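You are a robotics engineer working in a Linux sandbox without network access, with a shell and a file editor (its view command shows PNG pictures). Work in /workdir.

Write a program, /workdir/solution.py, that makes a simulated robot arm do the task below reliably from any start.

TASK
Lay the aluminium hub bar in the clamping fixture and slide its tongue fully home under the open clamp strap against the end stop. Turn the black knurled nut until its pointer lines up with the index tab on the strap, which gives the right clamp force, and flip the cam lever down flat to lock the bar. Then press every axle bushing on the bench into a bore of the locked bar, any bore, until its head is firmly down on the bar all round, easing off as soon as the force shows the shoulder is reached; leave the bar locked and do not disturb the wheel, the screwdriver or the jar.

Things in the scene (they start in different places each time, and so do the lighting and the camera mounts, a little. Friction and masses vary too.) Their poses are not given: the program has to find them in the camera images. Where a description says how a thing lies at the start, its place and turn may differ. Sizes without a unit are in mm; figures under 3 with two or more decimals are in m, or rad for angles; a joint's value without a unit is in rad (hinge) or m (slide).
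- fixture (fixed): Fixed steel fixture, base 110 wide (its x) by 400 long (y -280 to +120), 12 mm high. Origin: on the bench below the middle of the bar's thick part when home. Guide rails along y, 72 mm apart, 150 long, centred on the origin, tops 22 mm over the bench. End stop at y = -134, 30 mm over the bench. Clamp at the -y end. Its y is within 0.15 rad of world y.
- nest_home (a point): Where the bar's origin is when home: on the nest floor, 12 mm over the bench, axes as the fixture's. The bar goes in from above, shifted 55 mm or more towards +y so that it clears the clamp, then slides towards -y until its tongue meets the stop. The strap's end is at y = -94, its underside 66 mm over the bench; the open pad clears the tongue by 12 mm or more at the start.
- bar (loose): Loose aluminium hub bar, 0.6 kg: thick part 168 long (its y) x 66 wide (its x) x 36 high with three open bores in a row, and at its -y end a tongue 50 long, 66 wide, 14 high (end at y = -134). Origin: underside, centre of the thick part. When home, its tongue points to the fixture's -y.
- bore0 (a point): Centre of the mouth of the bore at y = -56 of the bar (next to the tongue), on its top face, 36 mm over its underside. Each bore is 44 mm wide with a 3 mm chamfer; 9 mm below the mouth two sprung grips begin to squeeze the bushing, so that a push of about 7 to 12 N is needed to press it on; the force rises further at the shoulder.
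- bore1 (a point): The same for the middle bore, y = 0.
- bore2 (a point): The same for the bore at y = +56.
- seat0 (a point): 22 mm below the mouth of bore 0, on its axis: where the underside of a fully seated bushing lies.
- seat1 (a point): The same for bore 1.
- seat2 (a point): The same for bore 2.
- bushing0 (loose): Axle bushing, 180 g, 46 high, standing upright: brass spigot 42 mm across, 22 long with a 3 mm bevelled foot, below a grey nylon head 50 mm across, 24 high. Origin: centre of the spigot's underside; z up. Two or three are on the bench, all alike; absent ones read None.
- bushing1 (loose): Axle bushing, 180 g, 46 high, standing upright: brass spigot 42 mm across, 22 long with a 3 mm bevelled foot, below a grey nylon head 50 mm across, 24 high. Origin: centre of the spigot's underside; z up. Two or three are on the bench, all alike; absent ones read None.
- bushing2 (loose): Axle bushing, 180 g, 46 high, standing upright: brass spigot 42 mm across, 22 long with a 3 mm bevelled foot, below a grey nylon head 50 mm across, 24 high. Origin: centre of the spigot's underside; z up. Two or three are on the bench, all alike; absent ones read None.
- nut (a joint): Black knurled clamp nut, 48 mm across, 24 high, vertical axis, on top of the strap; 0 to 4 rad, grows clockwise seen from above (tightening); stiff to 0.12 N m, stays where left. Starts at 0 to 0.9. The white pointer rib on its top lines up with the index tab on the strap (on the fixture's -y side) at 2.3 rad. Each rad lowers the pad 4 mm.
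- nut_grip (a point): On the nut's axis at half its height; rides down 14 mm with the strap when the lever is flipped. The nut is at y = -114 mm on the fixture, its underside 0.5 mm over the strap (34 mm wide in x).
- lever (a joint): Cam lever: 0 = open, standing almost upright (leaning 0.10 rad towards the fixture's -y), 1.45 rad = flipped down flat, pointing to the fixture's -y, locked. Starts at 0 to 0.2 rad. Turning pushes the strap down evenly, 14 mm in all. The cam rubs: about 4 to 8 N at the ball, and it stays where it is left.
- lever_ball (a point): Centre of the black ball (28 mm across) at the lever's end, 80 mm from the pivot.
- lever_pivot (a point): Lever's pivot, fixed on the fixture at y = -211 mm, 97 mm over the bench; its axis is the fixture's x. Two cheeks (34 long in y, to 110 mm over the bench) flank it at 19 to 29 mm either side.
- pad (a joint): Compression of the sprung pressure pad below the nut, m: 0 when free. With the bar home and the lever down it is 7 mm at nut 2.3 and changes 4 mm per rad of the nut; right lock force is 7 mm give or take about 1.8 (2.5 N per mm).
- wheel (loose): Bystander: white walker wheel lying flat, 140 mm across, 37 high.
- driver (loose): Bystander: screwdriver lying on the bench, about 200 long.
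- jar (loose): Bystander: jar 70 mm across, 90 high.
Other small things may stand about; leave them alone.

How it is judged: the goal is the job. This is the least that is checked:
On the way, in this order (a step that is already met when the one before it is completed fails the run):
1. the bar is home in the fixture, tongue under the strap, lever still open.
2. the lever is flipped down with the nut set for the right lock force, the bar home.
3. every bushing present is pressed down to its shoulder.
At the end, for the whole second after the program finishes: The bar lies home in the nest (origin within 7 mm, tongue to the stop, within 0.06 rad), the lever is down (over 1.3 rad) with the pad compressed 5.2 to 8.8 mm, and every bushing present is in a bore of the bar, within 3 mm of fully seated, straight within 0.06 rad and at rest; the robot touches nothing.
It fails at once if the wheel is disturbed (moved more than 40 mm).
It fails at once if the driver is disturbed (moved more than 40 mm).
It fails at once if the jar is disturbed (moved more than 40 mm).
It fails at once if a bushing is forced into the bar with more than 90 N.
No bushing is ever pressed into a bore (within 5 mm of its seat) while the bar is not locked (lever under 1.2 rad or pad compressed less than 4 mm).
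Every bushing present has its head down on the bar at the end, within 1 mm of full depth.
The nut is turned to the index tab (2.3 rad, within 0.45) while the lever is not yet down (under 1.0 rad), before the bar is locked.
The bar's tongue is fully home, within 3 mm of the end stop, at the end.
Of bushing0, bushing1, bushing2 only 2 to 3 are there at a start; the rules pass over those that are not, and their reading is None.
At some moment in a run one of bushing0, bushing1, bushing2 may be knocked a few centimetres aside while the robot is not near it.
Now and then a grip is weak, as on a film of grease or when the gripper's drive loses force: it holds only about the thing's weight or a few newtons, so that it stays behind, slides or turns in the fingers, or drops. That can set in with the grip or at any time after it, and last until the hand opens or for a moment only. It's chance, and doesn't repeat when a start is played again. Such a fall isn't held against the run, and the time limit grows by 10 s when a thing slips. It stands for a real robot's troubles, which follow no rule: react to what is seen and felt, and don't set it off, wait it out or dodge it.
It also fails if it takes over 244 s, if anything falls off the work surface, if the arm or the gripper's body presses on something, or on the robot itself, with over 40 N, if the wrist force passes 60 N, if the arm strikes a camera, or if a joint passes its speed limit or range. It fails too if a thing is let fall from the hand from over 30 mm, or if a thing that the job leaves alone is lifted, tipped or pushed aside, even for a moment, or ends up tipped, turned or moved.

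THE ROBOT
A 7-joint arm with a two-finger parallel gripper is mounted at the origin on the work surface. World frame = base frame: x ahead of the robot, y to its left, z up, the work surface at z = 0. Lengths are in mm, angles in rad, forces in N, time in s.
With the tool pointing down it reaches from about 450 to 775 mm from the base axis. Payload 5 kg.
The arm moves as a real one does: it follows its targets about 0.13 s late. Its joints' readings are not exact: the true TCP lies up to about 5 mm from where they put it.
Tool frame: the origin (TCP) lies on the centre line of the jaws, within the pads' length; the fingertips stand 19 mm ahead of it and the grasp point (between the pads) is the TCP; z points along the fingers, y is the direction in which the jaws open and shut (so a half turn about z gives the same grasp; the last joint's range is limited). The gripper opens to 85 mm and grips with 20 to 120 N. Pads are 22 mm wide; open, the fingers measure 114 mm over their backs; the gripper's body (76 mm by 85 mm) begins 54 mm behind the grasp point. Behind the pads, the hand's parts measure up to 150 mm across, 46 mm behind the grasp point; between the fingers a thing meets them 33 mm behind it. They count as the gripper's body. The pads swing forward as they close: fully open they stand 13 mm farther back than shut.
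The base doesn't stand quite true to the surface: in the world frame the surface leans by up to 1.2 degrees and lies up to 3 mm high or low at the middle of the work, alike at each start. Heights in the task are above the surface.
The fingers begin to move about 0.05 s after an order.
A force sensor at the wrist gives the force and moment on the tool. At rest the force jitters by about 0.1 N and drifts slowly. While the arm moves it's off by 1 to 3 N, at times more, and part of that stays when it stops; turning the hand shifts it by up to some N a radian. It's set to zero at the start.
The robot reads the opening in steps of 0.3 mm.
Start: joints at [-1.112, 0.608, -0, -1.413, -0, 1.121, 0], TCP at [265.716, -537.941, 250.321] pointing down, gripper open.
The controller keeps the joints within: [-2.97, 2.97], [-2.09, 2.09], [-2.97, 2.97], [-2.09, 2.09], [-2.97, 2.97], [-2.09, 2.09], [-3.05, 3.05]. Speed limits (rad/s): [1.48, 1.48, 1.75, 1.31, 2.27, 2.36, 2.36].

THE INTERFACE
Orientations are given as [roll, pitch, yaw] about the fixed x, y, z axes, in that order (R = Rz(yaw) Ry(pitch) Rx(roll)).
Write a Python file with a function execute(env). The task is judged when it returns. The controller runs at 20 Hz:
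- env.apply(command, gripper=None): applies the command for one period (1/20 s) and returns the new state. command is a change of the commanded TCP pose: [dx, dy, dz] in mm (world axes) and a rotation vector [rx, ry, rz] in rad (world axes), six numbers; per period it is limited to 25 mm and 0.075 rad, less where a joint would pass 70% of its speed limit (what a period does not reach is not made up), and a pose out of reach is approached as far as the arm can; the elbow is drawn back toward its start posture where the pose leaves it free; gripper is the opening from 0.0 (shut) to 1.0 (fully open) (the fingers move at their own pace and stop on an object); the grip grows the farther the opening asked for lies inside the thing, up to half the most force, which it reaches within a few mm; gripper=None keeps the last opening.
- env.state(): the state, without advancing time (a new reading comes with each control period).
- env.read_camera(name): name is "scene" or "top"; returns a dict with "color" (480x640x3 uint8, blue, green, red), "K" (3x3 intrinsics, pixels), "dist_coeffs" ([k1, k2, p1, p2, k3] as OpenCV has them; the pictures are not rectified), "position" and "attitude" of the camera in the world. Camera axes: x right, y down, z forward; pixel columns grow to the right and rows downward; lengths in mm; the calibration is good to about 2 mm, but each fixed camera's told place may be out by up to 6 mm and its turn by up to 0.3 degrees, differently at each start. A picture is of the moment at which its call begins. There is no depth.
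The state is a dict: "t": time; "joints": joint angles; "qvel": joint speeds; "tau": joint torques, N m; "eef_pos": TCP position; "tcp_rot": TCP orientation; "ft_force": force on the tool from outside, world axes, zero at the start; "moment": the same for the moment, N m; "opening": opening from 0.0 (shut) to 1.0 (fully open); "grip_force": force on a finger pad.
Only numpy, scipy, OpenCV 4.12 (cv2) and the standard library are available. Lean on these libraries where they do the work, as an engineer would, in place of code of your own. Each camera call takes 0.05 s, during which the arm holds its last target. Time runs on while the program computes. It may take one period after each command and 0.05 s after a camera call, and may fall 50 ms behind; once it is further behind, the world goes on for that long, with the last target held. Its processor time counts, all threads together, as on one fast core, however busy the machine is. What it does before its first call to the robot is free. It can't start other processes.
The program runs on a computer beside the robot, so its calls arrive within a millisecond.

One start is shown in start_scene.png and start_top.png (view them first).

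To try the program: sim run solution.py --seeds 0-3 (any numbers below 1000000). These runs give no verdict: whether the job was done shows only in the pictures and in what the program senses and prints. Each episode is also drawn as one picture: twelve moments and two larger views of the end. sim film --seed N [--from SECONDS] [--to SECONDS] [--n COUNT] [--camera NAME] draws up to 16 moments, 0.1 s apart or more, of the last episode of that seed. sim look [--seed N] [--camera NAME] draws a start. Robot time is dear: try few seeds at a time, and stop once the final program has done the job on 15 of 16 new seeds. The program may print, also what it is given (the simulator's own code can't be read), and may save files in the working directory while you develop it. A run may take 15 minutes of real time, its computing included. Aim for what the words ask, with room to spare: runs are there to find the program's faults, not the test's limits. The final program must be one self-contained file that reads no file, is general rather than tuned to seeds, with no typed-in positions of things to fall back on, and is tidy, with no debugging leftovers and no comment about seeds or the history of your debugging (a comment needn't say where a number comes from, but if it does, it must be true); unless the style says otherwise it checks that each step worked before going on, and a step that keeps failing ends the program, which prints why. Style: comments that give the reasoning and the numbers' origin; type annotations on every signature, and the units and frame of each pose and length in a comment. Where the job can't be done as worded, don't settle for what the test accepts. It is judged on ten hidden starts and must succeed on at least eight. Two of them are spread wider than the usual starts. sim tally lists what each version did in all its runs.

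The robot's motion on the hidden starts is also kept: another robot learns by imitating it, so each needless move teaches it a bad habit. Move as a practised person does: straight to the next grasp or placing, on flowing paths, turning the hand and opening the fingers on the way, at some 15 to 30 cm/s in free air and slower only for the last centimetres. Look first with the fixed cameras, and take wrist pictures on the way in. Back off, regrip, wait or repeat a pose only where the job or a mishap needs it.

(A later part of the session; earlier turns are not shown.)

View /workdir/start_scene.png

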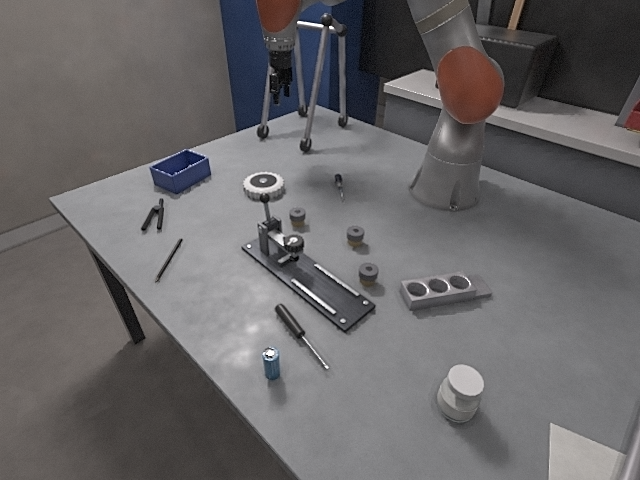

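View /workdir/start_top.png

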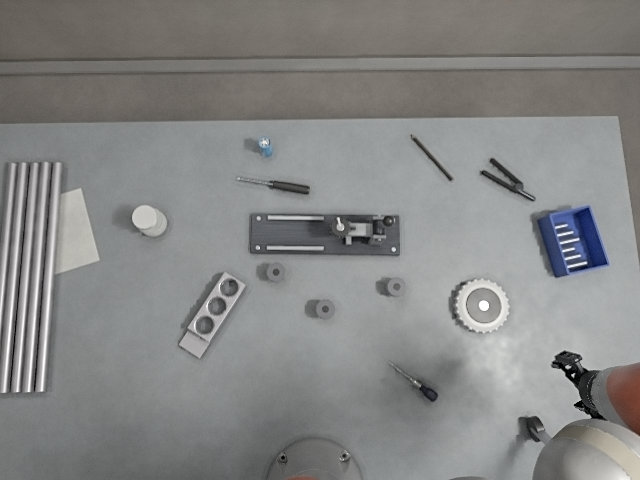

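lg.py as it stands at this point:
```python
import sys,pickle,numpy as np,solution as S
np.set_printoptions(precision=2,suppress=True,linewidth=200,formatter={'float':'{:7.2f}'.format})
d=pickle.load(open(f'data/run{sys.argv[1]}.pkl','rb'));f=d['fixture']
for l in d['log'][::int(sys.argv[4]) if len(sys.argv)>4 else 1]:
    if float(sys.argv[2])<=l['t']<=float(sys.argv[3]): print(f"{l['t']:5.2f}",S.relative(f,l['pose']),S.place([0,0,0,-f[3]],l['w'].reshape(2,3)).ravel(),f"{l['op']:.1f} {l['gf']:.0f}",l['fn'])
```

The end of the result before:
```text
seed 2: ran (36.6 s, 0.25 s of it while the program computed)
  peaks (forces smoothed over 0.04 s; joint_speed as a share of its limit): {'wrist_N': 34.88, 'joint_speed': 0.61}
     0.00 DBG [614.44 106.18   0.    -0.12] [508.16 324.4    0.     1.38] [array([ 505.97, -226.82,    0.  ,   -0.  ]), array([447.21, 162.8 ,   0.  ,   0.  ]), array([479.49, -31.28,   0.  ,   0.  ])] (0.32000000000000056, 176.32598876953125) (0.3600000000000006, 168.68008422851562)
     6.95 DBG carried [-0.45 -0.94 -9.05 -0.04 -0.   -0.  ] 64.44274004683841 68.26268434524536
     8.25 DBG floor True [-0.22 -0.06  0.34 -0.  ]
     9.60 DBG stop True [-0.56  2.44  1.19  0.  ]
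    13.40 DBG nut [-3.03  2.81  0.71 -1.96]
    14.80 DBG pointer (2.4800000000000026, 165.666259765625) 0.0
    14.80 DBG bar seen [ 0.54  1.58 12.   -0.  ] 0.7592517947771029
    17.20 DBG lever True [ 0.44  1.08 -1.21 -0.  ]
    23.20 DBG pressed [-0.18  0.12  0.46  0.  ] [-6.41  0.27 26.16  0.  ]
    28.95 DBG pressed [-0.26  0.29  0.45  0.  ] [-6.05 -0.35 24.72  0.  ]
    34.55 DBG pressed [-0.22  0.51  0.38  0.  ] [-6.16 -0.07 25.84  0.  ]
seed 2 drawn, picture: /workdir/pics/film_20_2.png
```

View /workdir/pics/film_20_2.png

```bash
cd /workdir; python3 lg.py 2 3.9 5.2; python3 lg.py 2 5.3 7.9 4; python3 lg.py 2 8 13.8
```

```bash
cd /workdir; python3 lg.py 2 14.8 17.4; python3 lg.py 2 18.5 23.7
```

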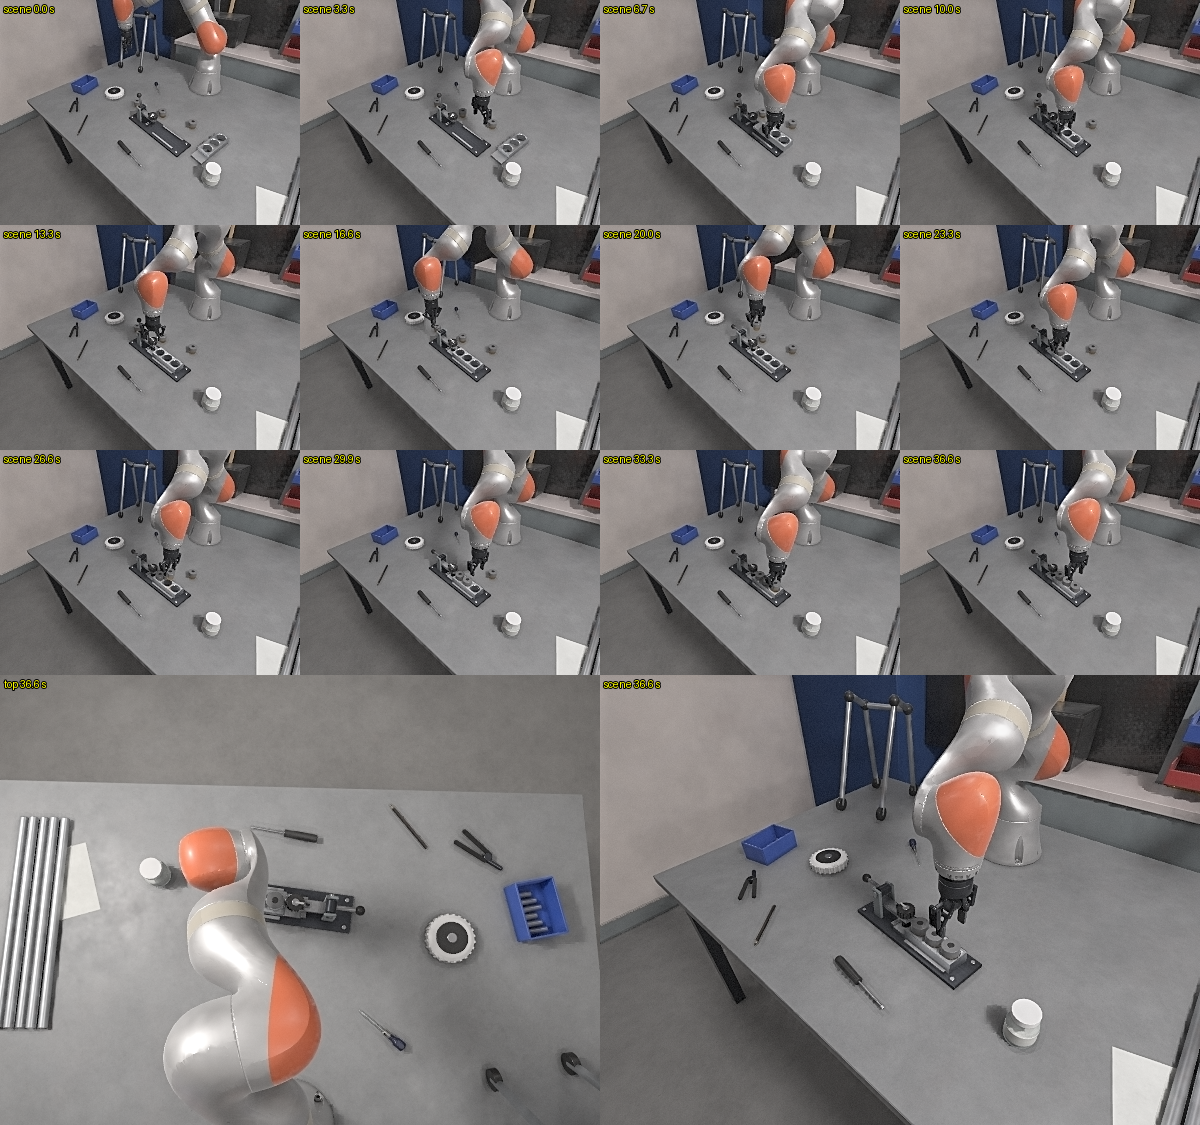

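```text
 3.90 [-107.49  168.55   75.37    1.47] [  -0.52    1.94    0.61    0.11    0.03    0.00] 85.1 0 reach/move
 3.95 [-109.50  178.72   73.22    1.48] [   0.27    2.06    0.75    0.12    0.03   -0.00] 85.1 0 reach/move
 4.00 [-111.14  186.92   70.64    1.49] [   0.31    2.61    0.72    0.11    0.01    0.01] 85.1 0 reach/move
 4.05 [-112.36  193.12   67.12    1.49] [   1.06    1.10    0.61    0.10    0.02    0.01] 85.1 0 reach/move
 4.10 [-113.22  197.42   62.31    1.50] [   0.07    1.08    1.26    0.09    0.03    0.01] 85.1 0 reach/move
 4.15 [-113.73  200.03   55.95    1.50] [  -1.00    1.06    0.84    0.09    0.01    0.00] 85.1 0 reach/move
 4.20 [-114.03  201.30   48.61    1.50] [  -0.62    1.14    0.16    0.05    0.01   -0.01] 85.1 0 reach/move
 4.25 [-114.24  201.81   41.53    1.50] [   0.51    0.51   -1.16    0.04    0.02    0.00] 85.1 0 reach/move
 4.30 [-114.33  202.01   35.79    1.50] [   0.65    0.33   -1.55    0.03    0.00    0.01] 85.1 0 reach/move
 4.35 [-114.44  202.05   31.67    1.50] [  -0.09    0.23   -1.69    0.02    0.00    0.01] 85.1 0 reach/settle
 4.40 [-114.48  202.08   29.32    1.50] [   0.32    0.26   -0.90    0.02    0.02    0.01] 85.1 0 reach/settle
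 4.45 [-114.46  202.13   28.19    1.50] [   0.25    0.70   -0.18    0.02    0.01    0.00] 85.1 0 reach/settle
 4.50 [-114.41  202.17   27.69    1.50] [  -0.24    0.13    0.35    0.01   -0.00   -0.01] 85.1 0 lay_bar/grip
 4.55 [-114.37  202.20   27.47    1.50] [  -0.01   -0.26    0.44   -0.00    0.00   -0.01] 79.5 0 lay_bar/grip
 4.60 [-114.34  202.22   27.38    1.50] [  -0.04   -0.26    0.62   -0.00    0.01   -0.01] 72.7 0 lay_bar/grip
 4.65 [-114.26  202.47   27.44    1.50] [   0.38    1.97    2.59    0.56   -0.06    0.01] 65.9 1 lay_bar/grip
 4.70 [-114.04  202.52   27.83    1.50] [  -1.52   -0.96   14.05   -0.34    0.24   -0.04] 64.4 65 lay_bar/grip
 4.75 [-114.07  202.51   27.80    1.50] [  -1.29   -0.35   15.48   -0.29    0.25   -0.04] 64.4 65 lay_bar/grip
 4.80 [-114.06  202.50   27.83    1.50] [  -0.34    0.21   11.89   -0.15    0.11   -0.03] 64.4 65 lay_bar/move
 4.85 [-114.16  202.42   28.04    1.50] [   0.98    0.19   -8.54    0.09   -0.09   -0.01] 64.4 68 lay_bar/move
 4.90 [-114.53  202.06   29.10    1.50] [  -0.45   -1.26  -10.71   -0.03   -0.00    0.00] 64.4 68 lay_bar/move
 4.95 [-114.68  201.93   32.04    1.50] [  -0.37   -0.84  -11.21   -0.01   -0.04    0.00] 64.4 68 lay_bar/move
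 5.00 [-114.71  201.91   36.99    1.50] [  -0.78   -0.68  -12.12    0.02   -0.06    0.00] 64.4 68 lay_bar/move
 5.05 [-114.57  201.83   43.65    1.50] [  -1.37   -0.38   -9.44    0.07   -0.01    0.02] 64.4 68 lay_bar/move
 5.10 [-114.03  201.33   50.99    1.49] [  -0.27   -0.24   -8.95    0.12    0.01    0.01] 64.4 68 lay_bar/move
 5.15 [-112.83  199.85   57.93    1.48] [  -1.51    0.03   -7.57    0.16    0.02    0.02] 64.4 68 lay_bar/move
 5.20 [-110.92  197.26   63.99    1.45] [  -1.44    0.98   -8.21    0.19    0.05    0.02] 64.4 68 lay_bar/move
 5.40 [ -94.48  174.14   81.94    1.24] [  -0.79    0.78   -8.07    0.03   -0.04    0.00] 64.4 68 lay_bar/move
 5.60 [ -73.42  144.61   98.30    0.96] [  -0.52    0.31   -7.71   -0.02   -0.05   -0.01] 64.4 68 lay_bar/move
 5.80 [ -52.13  114.80  114.64    0.68] [   0.18   -0.98   -8.64   -0.02   -0.06    0.01] 64.4 68 lay_bar/move
 6.00 [ -30.82   84.97  130.96    0.40] [  -0.33   -1.37   -8.60   -0.03   -0.04   -0.00] 64.4 68 lay_bar/move
 6.20 [ -10.89   57.15  145.22    0.14] [   1.40   -1.80   -6.73   -0.18   -0.12   -0.01] 64.4 68 lay_bar/move
 6.40 [  -1.25   43.80  137.93    0.02] [  -0.01   -2.35   -5.49   -0.14   -0.07   -0.02] 64.4 68 lay_bar/move
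 6.60 [  -0.02   42.08   99.20    0.00] [  -0.58   -2.36   -8.87   -0.04   -0.01   -0.00] 64.4 68 lay_bar/move
 6.80 [  -0.37   41.85   62.55    0.00] [   0.86   -0.61  -10.73   -0.04   -0.02    0.01] 64.4 68 lay_bar/move
 7.05 [  -0.33   41.87   53.14   -0.00] [  -0.10   -0.35    1.14    0.00   -0.01    0.00] 64.4 68 lay_bar/feel
 7.25 [  -0.28   41.90   51.35   -0.00] [  -0.64   -0.27    1.00    0.00    0.00    0.01] 64.4 68 lay_bar/feel
 7.45 [  -0.28   41.90   48.98   -0.00] [  -0.02   -0.05    0.70    0.00    0.00    0.01] 64.4 68 lay_bar/feel
 7.65 [  -0.28   41.90   46.58   -0.00] [  -0.23   -0.45    0.78   -0.00    0.00    0.01] 64.4 68 lay_bar/feel
 7.85 [  -0.28   41.90   44.18   -0.00] [  -0.24   -0.25    0.65   -0.00   -0.00   -0.00] 64.4 68 lay_bar/feel
 8.00 [  -0.28   41.89   42.39   -0.00] [   0.30   -0.44    1.07    0.01   -0.01    0.01] 64.4 68 lay_bar/feel
 8.05 [  -0.28   41.89   41.78   -0.00] [   0.24    0.03    1.15    0.01   -0.01   -0.01] 64.4 68 lay_bar/feel
 8.10 [  -0.28   41.90   41.18   -0.00] [   0.31   -0.22    1.52   -0.00    0.00    0.00] 64.4 68 lay_bar/feel
 8.15 [  -0.28   41.89   40.58   -0.00] [   0.21   -0.29    1.10    0.01    0.01   -0.01] 64.4 68 lay_bar/feel
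 8.20 [  -0.27   41.89   40.00   -0.00] [  -0.06   -0.59    3.83    0.13    0.10    0.02] 64.4 68 lay_bar/feel
 8.25 [  -0.21   41.91   39.64   -0.00] [  -1.82   -0.76   19.57    0.14    0.77    0.01] 64.4 71 lay_bar/feel
 8.30 [  -0.18   41.93   39.76   -0.00] [   0.32    0.11    6.03    0.36    0.05   -0.01] 64.4 69 execute/lay_bar
 8.35 [  -0.30   41.89   39.98   -0.00] [   0.27    0.81    3.74    0.36    0.01   -0.04] 64.4 69 lay_bar/move
 8.40 [  -0.39   41.47   40.19    0.00] [   0.23    1.52    2.32    0.29    0.03   -0.01] 64.4 68 lay_bar/move
 8.45 [  -0.51   40.01   40.29    0.00] [   0.82    1.43    1.21    0.24    0.03   -0.01] 64.4 68 lay_bar/move
 8.50 [  -0.58   37.17   40.31    0.00] [   0.40    0.71    0.96    0.20    0.01    0.01] 64.4 68 lay_bar/move
 8.55 [  -0.55   33.27   40.35    0.00] [   0.30    0.79    0.73    0.12   -0.00    0.00] 64.4 68 lay_bar/move
 8.60 [  -0.53   28.81   40.36    0.00] [   0.66    0.20    0.84    0.09    0.01    0.01] 64.4 68 lay_bar/move
 8.65 [  -0.51   24.11   40.37    0.00] [   0.45   -0.14    1.40    0.08    0.01    0.01] 64.4 68 lay_bar/move
 8.70 [  -0.50   19.31   40.39    0.00] [   0.18   -0.03    1.00    0.10    0.00   -0.01] 64.4 68 lay_bar/move
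 8.75 [  -0.49   14.45   40.39   -0.00] [   0.77   -0.01    0.54    0.09   -0.00    0.00] 64.4 68 lay_bar/move
 8.80 [  -0.49    9.58   40.39   -0.00] [   0.55   -0.32    1.92    0.09    0.01    0.00] 64.4 68 lay_bar/move
 8.85 [  -0.48    4.71   40.39   -0.00] [  -0.33    0.06    1.73    0.08    0.01   -0.00] 64.4 68 lay_bar/move
 8.90 [  -0.49   -0.15   40.39   -0.00] [   0.40   -0.12    1.30    0.03    0.00    0.01] 64.4 68 lay_bar/move
 8.95 [  -0.48   -4.68   40.40   -0.00] [  -0.48   -1.13    0.83   -0.04   -0.00   -0.00] 64.4 68 lay_bar/move
 9.00 [  -0.47   -8.24   40.40   -0.00] [  -0.49   -1.70    1.56   -0.07    0.00   -0.00] 64.4 68 lay_bar/feel
 9.05 [  -0.41  -10.49   40.44   -0.00] [   0.12   -1.44    1.52   -0.02   -0.01   -0.01] 64.4 68 lay_bar/feel
 9.10 [  -0.48  -11.76   40.42   -0.00] [  -0.03   -0.34    1.53    0.04   -0.01    0.00] 64.4 68 lay_bar/feel
 9.15 [  -0.49  -12.53   40.42   -0.00] [   0.28   -0.71    1.17    0.07   -0.01    0.00] 64.4 68 lay_bar/feel
 9.20 [  -0.51  -13.08   40.41   -0.00] [  -0.00   -0.18    1.01    0.08   -0.01   -0.01] 64.4 68 lay_bar/feel
 9.25 [  -0.52  -13.56   40.41   -0.00] [   0.22   -0.13    1.05    0.09   -0.02   -0.00] 64.4 68 lay_bar/feel
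 9.30 [  -0.52  -13.98   40.41   -0.00] [   0.14   -0.29    1.12    0.09   -0.01    0.01] 64.4 68 lay_bar/feel
 9.35 [  -0.53  -14.40   40.40   -0.00] [   0.29    0.12    1.51    0.09   -0.01    0.00] 64.4 68 lay_bar/feel
 9.40 [  -0.53  -14.80   40.41   -0.00] [  -0.09    0.09    1.50    0.09   -0.02    0.00] 64.4 68 lay_bar/feel
 9.45 [  -0.53  -15.21   40.41   -0.00] [  -0.08   -0.09    1.41    0.10   -0.01    0.01] 64.4 68 lay_bar/feel
 9.50 [  -0.54  -15.42   40.42    0.00] [  -0.35    5.44    1.34    1.21    0.09    0.03] 64.4 68 lay_bar/feel
 9.55 [  -0.56  -15.51   40.45    0.00] [  -0.93    8.78    2.17    1.86    0.17    0.01] 64.4 68 lay_bar/feel
 9.60 [  -0.56  -15.56   40.49    0.00] [  -0.98   10.69    2.72    2.33    0.18   -0.04] 64.4 68 lay_bar/feel
 9.65 [  -0.60  -15.44   40.43    0.00] [   0.49    4.75    1.71    1.10   -0.11    0.07] 64.4 68 lay_bar/release
 9.70 [  -0.62  -15.47   40.39    0.00] [  -0.11   -0.33    9.40    0.04   -0.00    0.01] 70.4 0 lay_bar/release
 9.75 [  -0.55  -15.39   40.44    0.00] [  -0.01   -0.13    9.74    0.06    0.00   -0.00] 76.9 0 lay_bar/release
 9.80 [  -0.56  -15.30   40.48    0.00] [  -0.02   -0.12    9.02    0.06   -0.01    0.01] 78.0 0 reach/move
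 9.85 [  -0.61  -15.26   40.90    0.00] [  -0.05   -0.07    8.11    0.05    0.01    0.01] 72.4 0 reach/move
 9.90 [  -0.67  -15.26   42.40    0.00] [  -0.01   -0.39    7.26    0.05   -0.01   -0.01] 68.3 0 reach/move
 9.95 [  -0.73  -15.26   45.51    0.00] [  -0.03   -0.21    7.29    0.04    0.02   -0.00] 68.0 0 reach/move
10.00 [  -0.74  -15.25   50.55    0.00] [  -0.71    0.17    8.19    0.06    0.01    0.01] 68.0 0 reach/move
10.05 [  -0.71  -15.39   57.50    0.00] [   0.23    0.55    8.82    0.07    0.00   -0.00] 68.0 0 reach/move
10.10 [  -0.63  -16.05   65.62    0.01] [   0.57    0.41    8.79    0.10   -0.00    0.00] 68.0 0 reach/move
10.15 [  -0.53  -17.85   73.96    0.03] [  -0.44    1.12    9.08    0.12   -0.01   -0.00] 68.0 0 reach/move
10.20 [  -0.52  -21.14   81.89    0.06] [  -0.50    0.37    9.68    0.11    0.01   -0.02] 68.0 0 reach/move
10.25 [  -0.43  -25.76   89.26    0.11] [   0.19   -0.52    9.80    0.09   -0.01   -0.01] 68.0 0 reach/move
10.30 [  -0.38  -31.27   96.14    0.16] [   1.01   -0.08    8.57    0.07    0.00   -0.01] 68.0 0 reach/move
10.35 [  -0.35  -37.17  102.75    0.22] [   0.14   -0.21    8.84    0.05    0.01    0.01] 68.0 0 reach/move
10.40 [  -0.32  -43.25  109.24    0.28] [  -0.47    0.00    8.83    0.05    0.00    0.00] 68.0 0 reach/move
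10.45 [  -0.28  -49.39  115.64    0.34] [  -0.31    0.20    9.36    0.05    0.01   -0.00] 68.0 0 reach/move
10.50 [  -0.22  -55.56  121.75    0.41] [  -0.13    0.42   10.08    0.05    0.00   -0.00] 68.0 0 reach/move
10.55 [  -0.12  -61.74  127.24    0.47] [   0.47    0.50    9.48    0.05   -0.01    0.01] 68.0 0 reach/move
10.60 [  -0.09  -67.93  131.87    0.53] [  -0.09    0.19    9.81    0.05    0.01   -0.00] 68.0 0 reach/move
10.65 [  -0.07  -74.12  135.62    0.59] [   0.95    0.81    9.14    0.04    0.01    0.00] 68.0 0 reach/move
10.70 [  -0.05  -80.31  138.64    0.65] [   0.63    1.69    9.51    0.05    0.01   -0.01] 68.0 0 reach/move
10.75 [  -0.05  -86.51  141.15    0.71] [   0.62    0.61    9.27    0.05   -0.01    0.00] 68.0 0 reach/move
10.80 [  -0.03  -92.68  143.34    0.78] [  -0.03   -0.39   10.39    0.04    0.00   -0.00] 68.0 0 reach/move
10.85 [   0.04  -98.57  144.89    0.83] [  -0.11   -0.97   10.50    0.01   -0.01   -0.01] 68.0 0 reach/move
10.90 [   0.15 -103.73  145.24    0.89] [   0.43   -0.91   11.82   -0.01   -0.00    0.01] 68.0 0 reach/move
10.95 [   0.18 -107.79  144.02    0.92] [   0.51   -1.00   11.02   -0.00   -0.00    0.00] 68.0 0 reach/move
11.00 [   0.24 -110.69  140.94    0.95] [   0.20   -0.85   10.95   -0.00   -0.01    0.01] 68.0 0 reach/move
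11.05 [   0.30 -112.50  135.79    0.97] [   0.17    0.12   11.38   -0.00    0.01    0.01] 68.0 0 reach/move
11.10 [   0.22 -113.32  129.16    0.98] [  -0.78   -0.14    9.36    0.02    0.00    0.00] 68.0 0 reach/move
11.15 [   0.11 -113.65  122.56    0.99] [  -0.09    0.57    8.11    0.04    0.01   -0.02] 68.0 0 reach/move
11.20 [  -0.01 -113.85  116.98    0.99] [   0.12    0.37    8.33    0.04    0.01   -0.01] 68.0 0 reach/move
11.25 [  -0.12 -113.95  113.00    0.99] [  -0.52    0.14    7.70    0.03    0.01   -0.00] 68.0 0 reach/settle
11.30 [  -0.15 -113.99  110.73    0.99] [   0.06    0.31    8.55    0.04    0.01   -0.00] 68.0 0 reach/settle
11.35 [  -0.13 -114.00  109.62    0.99] [   0.06   -0.12    8.63    0.04   -0.00    0.00] 68.0 0 reach/settle
11.40 [  -0.08 -114.00  109.12    0.99] [   0.07    0.12    0.57    0.00   -0.00   -0.01] 68.0 0 set_nut/grip
11.45 [  -0.04 -113.99  108.91    0.99] [  -0.13   -0.03    0.42    0.01    0.00   -0.00] 62.1 0 set_nut/grip
11.50 [  -0.02 -114.01  108.81    0.99] [  -0.16   -0.19    0.65    0.01    0.00    0.00] 55.0 0 set_nut/grip
11.55 [   1.19 -112.66  109.44    0.99] [  15.94   34.05   24.65    7.60   -3.62    0.08] 47.9 18 set_nut/grip
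11.60 [   1.67 -111.94  109.95    0.99] [   9.30   21.97   20.86    4.80   -2.16    0.04] 45.8 46 set_nut/grip
11.65 [   1.69 -111.88  109.95    0.99] [   8.34   19.88   21.36    4.42   -1.95    0.07] 45.8 46 set_nut/grip
11.70 [   1.72 -111.78  109.93    0.99] [   6.68   16.87   22.92    3.74   -1.56    0.10] 45.8 46 execute/set_nut
11.75 [   1.76 -111.69  109.90    0.98] [   5.42   13.84   25.24    3.02   -1.15    0.11] 45.8 47 execute/set_nut
11.80 [   1.79 -111.62  109.87    0.96] [   3.11   10.36   27.47    2.28   -0.80    0.13] 45.8 47 execute/set_nut
11.85 [   1.79 -111.60  109.85    0.91] [   2.21    6.24   28.81    1.54   -0.42    0.13] 45.8 47 execute/set_nut
11.90 [   1.74 -111.61  109.82    0.86] [  -0.24    3.49   30.76    0.86   -0.02    0.13] 45.8 47 execute/set_nut
11.95 [   1.67 -111.65  109.79    0.80] [  -1.46    1.38   32.54    0.32    0.35    0.13] 45.8 47 execute/set_nut
12.00 [   1.59 -111.69  109.76    0.74] [  -3.16   -1.20   32.80   -0.07    0.69    0.14] 45.8 47 execute/set_nut
12.05 [   1.49 -111.76  109.74    0.68] [  -4.78   -2.05   33.20   -0.37    0.99    0.14] 45.8 47 execute/set_nut
12.10 [   1.38 -111.84  109.72    0.61] [  -6.39   -2.48   33.37   -0.58    1.26    0.14] 45.8 47 execute/set_nut
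12.15 [   1.24 -111.90  109.69    0.55] [  -6.76   -2.83   33.57   -0.71    1.46    0.14] 45.8 47 execute/set_nut
12.20 [   1.11 -111.97  109.66    0.48] [  -7.41   -4.64   33.74   -0.80    1.61    0.14] 45.8 47 execute/set_nut
12.25 [   0.95 -112.03  109.64    0.42] [  -7.85   -4.38   33.37   -0.86    1.75    0.15] 45.8 47 execute/set_nut
12.30 [   0.78 -112.10  109.62    0.35] [  -8.86   -4.13   33.95   -0.85    1.88    0.15] 45.8 47 execute/set_nut
12.35 [   0.60 -112.17  109.60    0.29] [  -9.58   -3.68   33.93   -0.81    1.98    0.14] 45.8 47 execute/set_nut
12.40 [   0.40 -112.22  109.58    0.22] [ -10.45   -3.06   34.06   -0.75    2.12    0.15] 45.8 47 execute/set_nut
12.45 [   0.21 -112.27  109.57    0.16] [ -10.67   -3.01   33.91   -0.66    2.19    0.14] 45.8 47 execute/set_nut
12.50 [   0.01 -112.30  109.55    0.09] [ -10.21   -3.70   33.17   -0.57    2.25    0.13] 45.8 47 execute/set_nut
12.55 [  -0.19 -112.32  109.55    0.02] [ -10.82   -2.80   32.80   -0.46    2.25    0.14] 45.8 47 execute/set_nut
12.60 [  -0.38 -112.34  109.54   -0.04] [ -11.59   -2.10   32.47   -0.31    2.27    0.15] 45.8 47 execute/set_nut
12.65 [  -0.58 -112.34  109.53   -0.11] [ -11.03   -1.06   33.03   -0.16    2.28    0.14] 45.8 47 execute/set_nut
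12.70 [  -0.79 -112.34  109.52   -0.17] [ -11.01   -0.78   32.75   -0.02    2.25    0.15] 45.8 47 execute/set_nut
12.75 [  -0.99 -112.31  109.51   -0.24] [ -10.43    1.11   32.07    0.13    2.22    0.15] 45.8 47 execute/set_nut
12.80 [  -1.19 -112.28  109.50   -0.30] [ -10.77    1.89   31.43    0.30    2.20    0.15] 45.8 47 execute/set_nut
12.85 [  -1.39 -112.23  109.49   -0.37] [ -10.68    3.06   31.68    0.44    2.17    0.15] 45.8 47 execute/set_nut
12.90 [  -1.58 -112.17  109.49   -0.43] [ -10.90    2.96   30.36    0.56    2.12    0.15] 45.8 47 execute/set_nut
12.95 [  -1.78 -112.10  109.47   -0.50] [  -9.76    2.96   30.26    0.68    2.08    0.13] 45.8 47 execute/set_nut
13.00 [  -1.97 -112.01  109.47   -0.56] [ -10.04    3.43   29.27    0.78    2.02    0.14] 45.8 47 execute/set_nut
13.05 [  -2.15 -111.92  109.46   -0.63] [  -9.40    4.85   29.43    0.91    1.96    0.14] 45.8 47 execute/set_nut
13.10 [  -2.32 -111.82  109.45   -0.69] [  -8.96    5.41   28.68    1.06    1.89    0.15] 45.8 47 execute/set_nut
13.15 [  -2.49 -111.70  109.45   -0.76] [  -8.41    5.58   28.45    1.19    1.82    0.16] 45.8 47 execute/set_nut
13.20 [  -2.65 -111.57  109.44   -0.82] [  -8.58    5.97   27.06    1.29    1.73    0.16] 45.8 47 execute/set_nut
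13.25 [  -2.80 -111.43  109.43   -0.88] [  -8.34    7.30   27.53    1.33    1.65    0.14] 45.8 47 execute/set_nut
13.30 [  -2.90 -111.32  109.44   -0.93] [  -7.85    6.62   26.48    1.27    1.49    0.13] 45.8 47 execute/set_nut
13.35 [  -2.97 -111.22  109.44   -0.96] [  -6.17    5.31   24.73    1.13    1.22    0.12] 45.8 47 execute/set_nut
13.40 [  -3.03 -111.19  109.45   -0.97] [  -4.83    4.06   24.25    0.91    0.91    0.12] 45.8 47 execute/set_nut
13.45 [  -3.09 -111.16  109.46   -0.98] [  -4.22    3.56   23.34    0.81    0.67    0.12] 45.8 47 set_nut/release
13.50 [  -3.34 -111.28  109.08   -0.99] [  -0.41   -0.13    0.65    0.01    0.01   -0.00] 51.7 0 set_nut/release
13.55 [  -3.54 -111.41  108.82   -0.99] [  -0.66   -0.05    0.33    0.00    0.01    0.02] 59.1 0 set_nut/release
13.60 [  -3.60 -111.44  108.78   -0.99] [  -0.53   -0.14    0.22    0.01   -0.00    0.00] 61.8 0 flip_lever/move
13.65 [  -3.68 -111.45  109.19   -0.99] [  -0.00    0.20   -0.30   -0.00    0.00   -0.00] 62.1 0 flip_lever/move
13.70 [  -3.72 -111.45  110.67   -0.99] [  -0.25   -0.48   -1.20    0.01    0.00    0.01] 62.1 0 flip_lever/move
13.75 [  -3.77 -111.44  113.76   -0.99] [  -0.09   -0.12   -1.75    0.00   -0.01    0.00] 62.1 0 flip_lever/move
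13.80 [  -3.78 -111.43  118.74   -0.99] [  -0.37   -0.35   -1.08    0.01   -0.00   -0.01] 62.1 0 flip_lever/move
```

```text
14.80 [   0.01 -184.71  195.11   -0.02] [  -0.61   -0.81    0.82   -0.03   -0.01   -0.00] 0.0 0 flip_lever/settle
14.90 [   0.02 -185.79  195.82   -0.01] [   0.67    1.17   -0.17    0.04    0.00   -0.01] 0.0 0 flip_lever/move
14.95 [   0.01 -186.34  195.94   -0.00] [   0.48    1.80   -0.30    0.08    0.01   -0.00] 0.0 0 flip_lever/move
15.00 [   0.01 -187.88  196.06   -0.00] [   0.11    2.18   -0.20    0.10    0.01   -0.00] 0.0 0 flip_lever/move
15.05 [   0.01 -190.61  196.21   -0.00] [   0.53    2.08   -0.09    0.08    0.02   -0.00] 0.0 0 flip_lever/move
15.10 [   0.02 -194.25  196.34   -0.00] [  -0.55    1.91   -0.06    0.06    0.02    0.01] 0.0 0 flip_lever/move
15.15 [   0.04 -198.33  196.38    0.00] [   0.49    1.35    0.19    0.04    0.01   -0.00] 0.0 0 flip_lever/move
15.20 [   0.07 -202.50  196.27    0.00] [   0.80    5.97    0.35    0.90    0.01   -0.00] 0.0 2 flip_lever/move
15.25 [   0.08 -206.68  195.98    0.00] [   0.34    5.66   -0.83    0.96   -0.05   -0.00] 0.0 2 flip_lever/move
15.30 [   0.08 -211.02  195.44    0.00] [   0.87    5.72   -0.94    0.99   -0.08    0.01] 0.0 2 flip_lever/move
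15.35 [   0.08 -215.36  194.66    0.00] [   0.89    5.69   -0.65    1.02   -0.10    0.00] 0.0 2 flip_lever/move
15.40 [   0.08 -219.66  193.66    0.00] [   1.27    5.08   -0.09    1.00   -0.07    0.02] 0.0 2 flip_lever/move
15.45 [   0.09 -223.93  192.45    0.00] [   0.86    5.03    0.26    0.98   -0.09    0.01] 0.0 2 flip_lever/move
15.50 [   0.09 -228.13  191.00    0.00] [   0.56    5.69   -0.22    0.98   -0.11    0.01] 0.0 2 flip_lever/move
15.55 [   0.10 -232.22  189.32    0.00] [   1.02    5.52    0.14    1.00   -0.11    0.02] 0.0 2 flip_lever/move
15.60 [   0.11 -236.20  187.41    0.00] [   0.94    5.19    0.13    1.02   -0.12   -0.00] 0.0 2 flip_lever/move
15.65 [   0.12 -240.10  185.29    0.00] [   1.52    5.78    0.00    1.04   -0.16    0.01] 0.0 2 flip_lever/move
15.70 [   0.13 -243.84  182.95    0.00] [   1.64    5.59    0.68    1.08   -0.18    0.02] 0.0 2 flip_lever/move
15.75 [   0.15 -247.47  180.42    0.00] [   1.11    6.43    0.39    1.13   -0.24    0.02] 0.0 2 flip_lever/move
15.80 [   0.16 -250.95  177.69    0.00] [   1.79    6.90    0.78    1.18   -0.24    0.01] 0.0 2 flip_lever/move
15.85 [   0.17 -254.31  174.83    0.00] [   1.52    6.71    1.21    1.20   -0.23    0.00] 0.0 2 flip_lever/move
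15.90 [   0.17 -257.55  171.81    0.00] [   1.83    7.09    1.15    1.21   -0.20    0.01] 0.0 2 flip_lever/move
15.95 [   0.17 -260.68  168.68    0.00] [   2.25    6.37    1.68    1.24   -0.17    0.02] 0.0 2 flip_lever/move
16.00 [   0.17 -263.69  165.42    0.00] [   1.08    5.65    1.87    1.23   -0.13    0.01] 0.0 2 flip_lever/move
16.05 [   0.16 -266.58  162.05    0.00] [   1.01    6.33    2.30    1.20   -0.09    0.01] 0.0 2 flip_lever/move
16.10 [   0.16 -269.39  158.60    0.00] [   0.48    6.89    2.57    1.20   -0.04    0.01] 0.0 2 flip_lever/move
16.15 [   0.15 -272.01  155.02    0.00] [   0.66    5.68    2.52    1.16   -0.03    0.01] 0.0 2 flip_lever/move
16.20 [   0.17 -274.51  151.36    0.00] [   0.99    5.35    3.19    1.09   -0.02    0.00] 0.0 2 flip_lever/move
16.25 [   0.17 -276.93  147.65    0.00] [   0.86    5.24    3.75    0.99   -0.02    0.01] 0.0 2 flip_lever/move
16.30 [   0.15 -279.12  144.07    0.00] [   1.20    5.52    3.79    0.96   -0.05    0.00] 0.0 2 flip_lever/move
16.35 [   0.11 -280.83  141.17    0.00] [   1.61    4.93    3.71    0.95   -0.09    0.00] 0.0 2 flip_lever/feel
16.40 [   0.08 -281.87  139.25    0.00] [   1.38    4.99    3.33    0.98   -0.08    0.00] 0.0 2 flip_lever/feel
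16.45 [   0.09 -282.36  138.04    0.00] [   0.88    5.51    3.76    0.98   -0.02   -0.01] 0.0 2 flip_lever/feel
16.50 [   0.10 -282.58  137.22    0.00] [   1.15    5.22    4.25    0.97    0.02   -0.00] 0.0 2 flip_lever/feel
16.55 [   0.11 -282.71  136.58    0.00] [   0.87    4.54    4.63    0.83    0.06    0.00] 0.0 2 flip_lever/feel
16.60 [   0.12 -282.81  136.03    0.00] [   0.08    4.02    5.05    0.67    0.07   -0.00] 0.0 3 flip_lever/feel
16.65 [   0.12 -282.89  135.51    0.00] [   0.24    3.22    5.05    0.52    0.09    0.01] 0.0 3 flip_lever/feel
16.70 [   0.14 -282.97  135.01    0.00] [   0.09    2.50    5.35    0.34    0.11    0.01] 0.0 3 flip_lever/feel
16.75 [   0.13 -283.05  134.51    0.00] [  -0.03    1.34    5.52    0.17    0.12    0.01] 0.0 3 flip_lever/feel
16.80 [   0.14 -283.11  134.02    0.00] [  -0.13    0.61    5.54    0.01    0.13    0.00] 0.0 3 flip_lever/feel
16.85 [   0.14 -283.18  133.53   -0.00] [   0.04   -0.17    5.91   -0.16    0.12    0.01] 0.0 3 flip_lever/feel
16.90 [   0.15 -283.24  133.04   -0.00] [  -0.20   -1.01    6.61   -0.32    0.15    0.01] 0.0 3 flip_lever/feel
16.95 [   0.15 -283.31  132.54   -0.00] [   0.01   -1.70    6.36   -0.49    0.14    0.01] 0.0 3 flip_lever/feel
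17.00 [   0.15 -283.37  132.05   -0.00] [   0.19   -2.40    6.03   -0.63    0.15    0.00] 0.0 3 flip_lever/feel
17.05 [   0.16 -283.43  131.56   -0.00] [  -0.09   -2.81    6.35   -0.79    0.15    0.00] 0.0 3 flip_lever/feel
17.10 [   0.16 -283.49  131.08   -0.00] [  -0.44   -2.95    9.95   -0.95    0.23   -0.00] 0.0 5 flip_lever/feel
17.15 [   0.24 -283.54  130.76   -0.00] [  -2.99   -2.59   19.33   -0.87    0.72   -0.01] 0.0 10 flip_lever/feel
17.20 [   0.31 -283.57  130.56   -0.00] [  -4.63   -2.21   25.85   -0.83    1.12   -0.03] 0.0 13 flip_lever/feel
17.25 [   0.28 -283.61  130.80   -0.00] [  -3.92   -0.94   16.19   -0.47    1.00   -0.01] 0.0 8 reach/move
17.30 [   0.31 -283.57  131.41   -0.00] [   0.41    0.88   -0.42    0.03    0.06    0.00] 5.9 0 reach/move
17.35 [   0.17 -283.49  132.83   -0.00] [   0.22    1.66   -1.76    0.03    0.03   -0.00] 13.3 0 reach/move
17.40 [   0.10 -283.49  135.89   -0.00] [   0.47    1.06   -2.17    0.04    0.01    0.00] 20.7 0 reach/move
18.50 [ -66.76 -343.75   47.45   -0.00] [   0.66    1.88   -2.19    0.04    0.02   -0.00] 65.9 0 reach/settle
18.55 [ -66.84 -343.75   45.08   -0.00] [   0.32    1.40   -2.08    0.02    0.00    0.00] 65.9 0 reach/settle
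18.60 [ -66.84 -343.76   43.94   -0.00] [   0.50    1.09   -1.04    0.04    0.02   -0.01] 65.9 0 reach/settle
18.65 [ -66.81 -343.78   43.42   -0.00] [   0.12   -0.14    0.61   -0.00   -0.01    0.02] 65.9 0 press_bushing/grip
18.70 [ -66.78 -343.80   43.20   -0.00] [   0.21   -0.48    0.76    0.00    0.00    0.01] 60.3 0 press_bushing/grip
18.75 [ -66.75 -343.80   43.09   -0.00] [  -0.87    0.24    3.06    0.06   -0.48    0.01] 52.9 2 press_bushing/grip
18.80 [ -66.60 -343.85   43.35   -0.00] [  -1.94    0.89   26.44    0.32    0.92    0.02] 47.9 58 press_bushing/grip
18.85 [ -66.52 -343.88   43.45   -0.00] [  -2.60    0.88   18.82    0.23    0.75    0.01] 47.9 59 press_bushing/grip
18.90 [ -66.55 -343.88   43.47   -0.00] [  -2.06    0.79   15.76    0.19    0.62    0.01] 47.9 59 press_bushing/move
18.95 [ -66.62 -343.86   43.75   -0.00] [   0.25    0.22   -2.23   -0.02   -0.00    0.01] 47.9 62 press_bushing/move
19.00 [ -66.84 -343.78   45.02   -0.00] [  -0.03    0.10   -3.25   -0.00    0.01    0.01] 47.9 62 press_bushing/move
19.05 [ -66.93 -343.71   48.09    0.00] [  -0.43   -0.47   -3.38   -0.01   -0.01    0.02] 47.9 62 press_bushing/move
19.10 [ -67.03 -343.53   53.08   -0.00] [   0.30   -0.98   -2.69   -0.06   -0.02    0.01] 47.9 62 press_bushing/move
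19.15 [ -67.43 -342.72   59.65   -0.00] [   0.83   -1.33   -1.42   -0.10   -0.04    0.01] 47.9 62 press_bushing/move
19.20 [ -68.23 -340.73   66.97   -0.00] [   0.20   -2.41   -0.75   -0.12   -0.05    0.01] 47.9 62 press_bushing/move
19.25 [ -69.75 -337.08   74.22   -0.00] [   0.57   -2.83   -0.42   -0.13   -0.06    0.00] 47.9 62 press_bushing/move
19.30 [ -72.07 -331.50   81.20   -0.00] [   0.89   -2.11   -0.69   -0.14   -0.04    0.00] 47.9 62 press_bushing/move
19.35 [ -75.04 -324.00   87.80   -0.00] [   0.14   -2.12   -0.34   -0.10   -0.03    0.02] 47.9 62 press_bushing/move
19.40 [ -78.34 -314.95   93.68   -0.00] [  -0.33   -1.35   -0.49   -0.07   -0.00    0.03] 47.9 62 press_bushing/move
19.45 [ -81.73 -304.81   98.60   -0.00] [  -0.36   -0.40   -1.02   -0.06    0.01    0.00] 47.9 62 press_bushing/move
19.50 [ -84.97 -294.01  102.81   -0.00] [   0.14   -0.74   -1.12   -0.04    0.02    0.01] 47.9 62 press_bushing/move
19.55 [ -87.93 -282.82  106.64   -0.00] [   0.02   -0.36   -1.21   -0.01    0.03    0.02] 47.9 62 press_bushing/move
19.60 [ -90.37 -271.46  110.36   -0.00] [  -0.15   -1.20   -1.25   -0.01    0.04    0.01] 47.9 62 press_bushing/move
19.65 [ -92.28 -259.92  114.05   -0.00] [   0.41   -0.57   -1.20   -0.00    0.04    0.02] 47.9 62 press_bushing/move
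19.70 [ -93.63 -248.35  117.75   -0.00] [  -0.84   -0.58   -1.18   -0.01    0.04    0.03] 47.9 62 press_bushing/move
19.75 [ -94.35 -236.75  121.50   -0.00] [  -1.00   -0.13   -0.81   -0.01    0.04    0.01] 47.9 62 press_bushing/move
19.80 [ -94.33 -225.14  125.32   -0.00] [  -0.62   -0.33   -0.74    0.00    0.03    0.01] 47.9 62 press_bushing/move
19.85 [ -93.75 -213.55  129.12   -0.00] [  -1.37   -1.09   -1.43   -0.00    0.03    0.02] 47.9 62 press_bushing/move
19.90 [ -92.43 -202.04  132.97   -0.00] [  -1.97    0.47   -1.29   -0.00    0.04    0.01] 47.9 62 press_bushing/move
19.95 [ -90.39 -190.64  136.84    0.00] [  -0.22    0.18   -2.03    0.01    0.05    0.02] 47.9 62 press_bushing/move
20.00 [ -87.65 -179.39  140.70    0.00] [  -0.97   -1.26   -0.96    0.01    0.03    0.02] 47.9 62 press_bushing/move
20.05 [ -84.21 -168.32  144.57    0.00] [  -0.79   -0.23   -0.40    0.01    0.03    0.02] 47.9 62 press_bushing/move
20.10 [ -80.08 -157.47  148.42    0.00] [  -0.86    0.22   -1.02    0.01    0.03    0.01] 47.9 62 press_bushing/move
20.15 [ -75.31 -146.88  152.23    0.00] [  -0.01   -0.08   -1.60    0.02    0.03    0.01] 47.9 62 press_bushing/move
20.20 [ -69.92 -136.55  155.99    0.00] [  -0.49    1.10   -0.83    0.01    0.03    0.01] 47.9 62 press_bushing/move
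20.25 [ -63.91 -126.49  159.54    0.00] [   0.00    0.11   -0.72    0.02    0.04    0.02] 47.9 62 press_bushing/move
20.30 [ -57.29 -116.65  162.51    0.00] [  -0.35   -0.25   -0.13    0.02    0.03    0.01] 47.9 62 press_bushing/move
20.35 [ -50.06 -107.03  164.67    0.00] [   0.02   -0.94   -0.38    0.02    0.02    0.01] 47.9 62 press_bushing/move
20.40 [ -42.34  -97.65  165.91    0.00] [   0.58    0.23   -0.61    0.02    0.03    0.01] 47.9 62 press_bushing/move
20.45 [ -34.27  -88.65  166.52    0.00] [   0.14    0.24   -0.28    0.04    0.00    0.02] 47.9 62 press_bushing/move
20.50 [ -26.30  -80.36  166.78    0.00] [   0.16    1.53   -0.91    0.08   -0.05    0.03] 47.9 62 press_bushing/move
20.55 [ -19.02  -73.21  166.68    0.00] [   1.28    1.41   -0.53    0.10   -0.08    0.01] 47.9 62 press_bushing/move
20.60 [ -12.89  -67.44  165.84    0.00] [   1.62    1.81   -0.04    0.09   -0.08    0.01] 47.9 62 press_bushing/move
20.65 [  -8.08  -63.06  163.87    0.00] [   1.14    2.03    0.48    0.08   -0.09    0.00] 47.9 62 press_bushing/move
20.70 [  -4.50  -59.98  160.47    0.00] [   1.72    1.74    0.50    0.06   -0.08    0.02] 47.9 62 press_bushing/move
20.75 [  -2.22  -57.97  155.31    0.00] [   1.14    1.49    1.27    0.06   -0.06    0.01] 47.9 62 press_bushing/move
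20.80 [  -0.92  -56.86  148.17    0.00] [   0.56    0.54    1.18    0.04   -0.03    0.02] 47.9 62 press_bushing/move
20.85 [  -0.28  -56.35  139.07    0.00] [   0.50   -0.26   -0.11    0.01   -0.03    0.02] 47.9 62 press_bushing/move
20.90 [  -0.05  -56.14  129.01    0.00] [  -0.57   -1.21   -0.99    0.01   -0.01    0.02] 47.9 62 press_bushing/move
20.95 [  -0.04  -56.06  119.34    0.00] [   0.56   -0.70   -2.32   -0.01   -0.01    0.02] 47.9 62 press_bushing/move
21.00 [  -0.11  -56.06  110.99    0.00] [   0.37    0.02   -2.02    0.00    0.00   -0.00] 47.9 62 press_bushing/move
21.05 [  -0.14  -56.04  104.53   -0.00] [  -0.19    0.42   -2.26   -0.00   -0.01    0.02] 47.9 62 press_bushing/move
21.10 [  -0.21  -56.04   99.93    0.00] [   0.22    0.31   -2.71   -0.01   -0.00    0.01] 47.9 62 press_bushing/settle
21.15 [  -0.24  -56.05   97.27    0.00] [  -0.35   -0.76   -2.13    0.01    0.01    0.03] 47.9 62 press_bushing/settle
21.20 [  -0.20  -56.04   95.98   -0.00] [  -0.61   -0.43   -1.45    0.00   -0.01    0.01] 47.9 62 press_bushing/settle
21.30 [  -0.10  -56.03   95.13   -0.00] [   0.35    0.46    0.46   -0.01   -0.00    0.00] 47.9 62 execute/press_bushing
21.35 [  -0.05  -56.02   94.81   -0.00] [   0.61    0.29    0.73   -0.01    0.00    0.01] 47.9 62 execute/press_bushing
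21.40 [  -0.05  -56.01   94.28   -0.00] [   0.69    0.15    0.28   -0.01    0.00    0.00] 47.9 62 execute/press_bushing
21.45 [  -0.04  -56.01   93.66   -0.00] [   0.45    0.07    0.61   -0.01    0.01    0.01] 47.9 62 execute/press_bushing
21.50 [  -0.05  -56.02   92.94   -0.00] [   0.90    0.30    0.64   -0.00    0.00    0.01] 47.9 62 execute/press_bushing
21.55 [  -0.05  -56.01   92.21   -0.00] [   0.81    0.23    0.50   -0.01    0.01    0.01] 47.9 62 execute/press_bushing
21.60 [  -0.06  -56.02   91.47   -0.00] [   0.46    0.04    0.70   -0.02    0.00    0.01] 47.9 62 execute/press_bushing
21.65 [  -0.06  -56.02   90.72   -0.00] [   0.49   -0.06    0.74   -0.00    0.00    0.00] 47.9 62 execute/press_bushing
21.70 [  -0.06  -56.02   89.98   -0.00] [   0.68   -0.01    1.14   -0.00    0.01    0.01] 47.9 62 execute/press_bushing
21.75 [  -0.06  -56.02   89.22    0.00] [   0.39    0.08    0.77   -0.01    0.01    0.01] 47.9 62 execute/press_bushing
21.80 [  -0.06  -56.01   88.48   -0.00] [   0.82   -0.00    0.34   -0.01    0.01    0.01] 47.9 62 execute/press_bushing
21.85 [  -0.06  -56.01   87.73   -0.00] [   0.84   -0.38    0.44    0.01    0.01    0.01] 47.9 62 execute/press_bushing
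21.90 [  -0.07  -55.99   86.98    0.00] [   0.71    0.05    0.76    0.11    0.07    0.01] 47.9 62 execute/press_bushing
21.95 [  -0.07  -55.97   86.23    0.00] [   0.77    0.29    0.55    0.14    0.08    0.02] 47.9 62 execute/press_bushing
22.00 [  -0.08  -55.96   85.48    0.00] [   0.76    0.43    0.62    0.17    0.10   -0.00] 47.9 62 execute/press_bushing
22.05 [  -0.09  -55.95   84.72    0.00] [   0.67    0.45    0.60    0.17    0.10    0.01] 47.9 62 execute/press_bushing
22.10 [  -0.10  -55.95   83.97    0.00] [   0.43    0.86    0.85    0.18    0.12   -0.00] 47.9 62 execute/press_bushing
22.15 [  -0.10  -55.94   83.22    0.00] [   0.01    1.24    1.31    0.19    0.14    0.01] 47.9 62 execute/press_bushing
22.20 [  -0.11  -55.93   82.47    0.00] [  -0.11    1.51    1.07    0.20    0.13   -0.00] 47.9 62 execute/press_bushing
22.25 [  -0.11  -55.93   81.72    0.00] [   0.07    1.05    0.86    0.22    0.14    0.01] 47.9 62 execute/press_bushing
22.30 [  -0.10  -55.93   80.97    0.00] [   0.23    1.33    0.90    0.22    0.15   -0.00] 47.9 62 execute/press_bushing
22.35 [  -0.10  -55.92   80.22    0.00] [   0.17    1.24    0.74    0.23    0.14    0.00] 47.9 62 execute/press_bushing
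22.40 [  -0.11  -55.91   79.47    0.00] [   0.25    0.72    0.99    0.24    0.14    0.01] 47.9 62 execute/press_bushing
22.45 [  -0.10  -55.91   78.72    0.00] [  -0.21    0.76    0.92    0.24    0.18    0.01] 47.9 62 execute/press_bushing
22.50 [  -0.16  -55.91   77.98    0.00] [  -2.61    0.42    3.31    0.17    0.67    0.01] 47.9 62 execute/press_bushing
22.55 [  -0.28  -55.92   77.24    0.00] [  -2.82    0.32    5.39    0.13    0.81    0.01] 47.9 62 execute/press_bushing
22.60 [  -0.22  -55.91   76.56    0.00] [  -1.89    0.01    5.80    0.15    0.58    0.01] 47.9 62 execute/press_bushing
22.65 [  -0.15  -55.89   75.85    0.00] [  -1.66    0.79    5.70    0.18    0.49    0.00] 47.9 62 execute/press_bushing
22.70 [  -0.13  -55.88   75.12    0.00] [  -1.47    1.01    7.64    0.20    0.53   -0.01] 47.9 62 execute/press_bushing
22.75 [  -0.16  -55.87   74.38    0.00] [  -1.58    0.65    4.99    0.18    0.48    0.00] 47.9 62 execute/press_bushing
22.80 [  -0.21  -55.88   73.57    0.00] [  -1.37    0.63    4.01    0.15    0.43   -0.00] 47.9 62 execute/press_bushing
22.85 [  -0.23  -55.89   72.80    0.00] [  -1.20    0.87    3.25    0.12    0.41    0.00] 47.9 62 execute/press_bushing
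22.90 [  -0.25  -55.89   72.03    0.00] [  -1.05    0.74    3.61    0.13    0.39   -0.01] 47.9 62 execute/press_bushing
22.95 [  -0.26  -55.89   71.28    0.00] [  -0.77    0.97    3.42    0.13    0.38    0.00] 47.9 62 execute/press_bushing
23.00 [  -0.26  -55.88   70.55    0.00] [  -1.24    0.60    3.54    0.12    0.37    0.00] 47.9 62 execute/press_bushing
23.05 [  -0.28  -55.88   69.94    0.00] [  -1.20    0.68    3.21    0.12    0.34    0.01] 47.9 62 execute/press_bushing
23.10 [  -0.26  -55.90   69.60    0.00] [  -3.40    0.24   14.20    0.02    0.95   -0.00] 47.9 63 execute/press_bushing
23.15 [  -0.24  -55.89   69.53    0.00] [  -5.01   -0.50   20.56   -0.09    1.27   -0.00] 47.9 64 execute/press_bushing
23.20 [  -0.18  -55.88   69.47    0.00] [  -6.40   -0.52   26.16   -0.16    1.60   -0.01] 47.9 64 execute/press_bushing
23.25 [  -0.16  -55.87   69.44    0.00] [  -6.98   -0.76   28.66   -0.18    1.75   -0.00] 47.9 65 execute/press_bushing
23.30 [  -0.21  -55.88   69.56    0.00] [  -4.60   -0.56   16.80   -0.15    1.23    0.00] 47.9 64 press_bushing/release
23.35 [  -0.22  -55.88   69.47   -0.00] [   0.55    0.26    2.50    0.00    0.02    0.00] 53.8 0 press_bushing/release
23.40 [  -0.19  -55.88   69.54    0.00] [   0.45    0.47    2.66    0.00    0.01   -0.00] 60.9 0 press_bushing/release
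23.45 [  -0.18  -55.88   69.63    0.00] [   0.44    0.11    2.42    0.00    0.01    0.00] 65.6 0 reach/move
23.50 [  -0.23  -55.88   70.09   -0.00] [   0.19   -0.08    2.03   -0.00    0.01    0.00] 65.9 0 reach/move
23.55 [  -0.29  -55.90   71.59   -0.00] [   0.70    0.13    0.90   -0.01    0.01   -0.00] 65.9 0 reach/move
23.60 [  -0.35  -55.90   74.66   -0.00] [   1.04    0.04    0.81    0.00    0.01    0.00] 65.9 0 reach/move
23.65 [  -0.36  -55.91   79.60   -0.00] [   1.36    0.34    0.79    0.01    0.00   -0.00] 65.9 0 reach/move
23.70 [  -0.45  -55.91   86.05   -0.00] [   1.52    0.37    2.55   -0.00   -0.03    0.01] 65.9 0 reach/move
```

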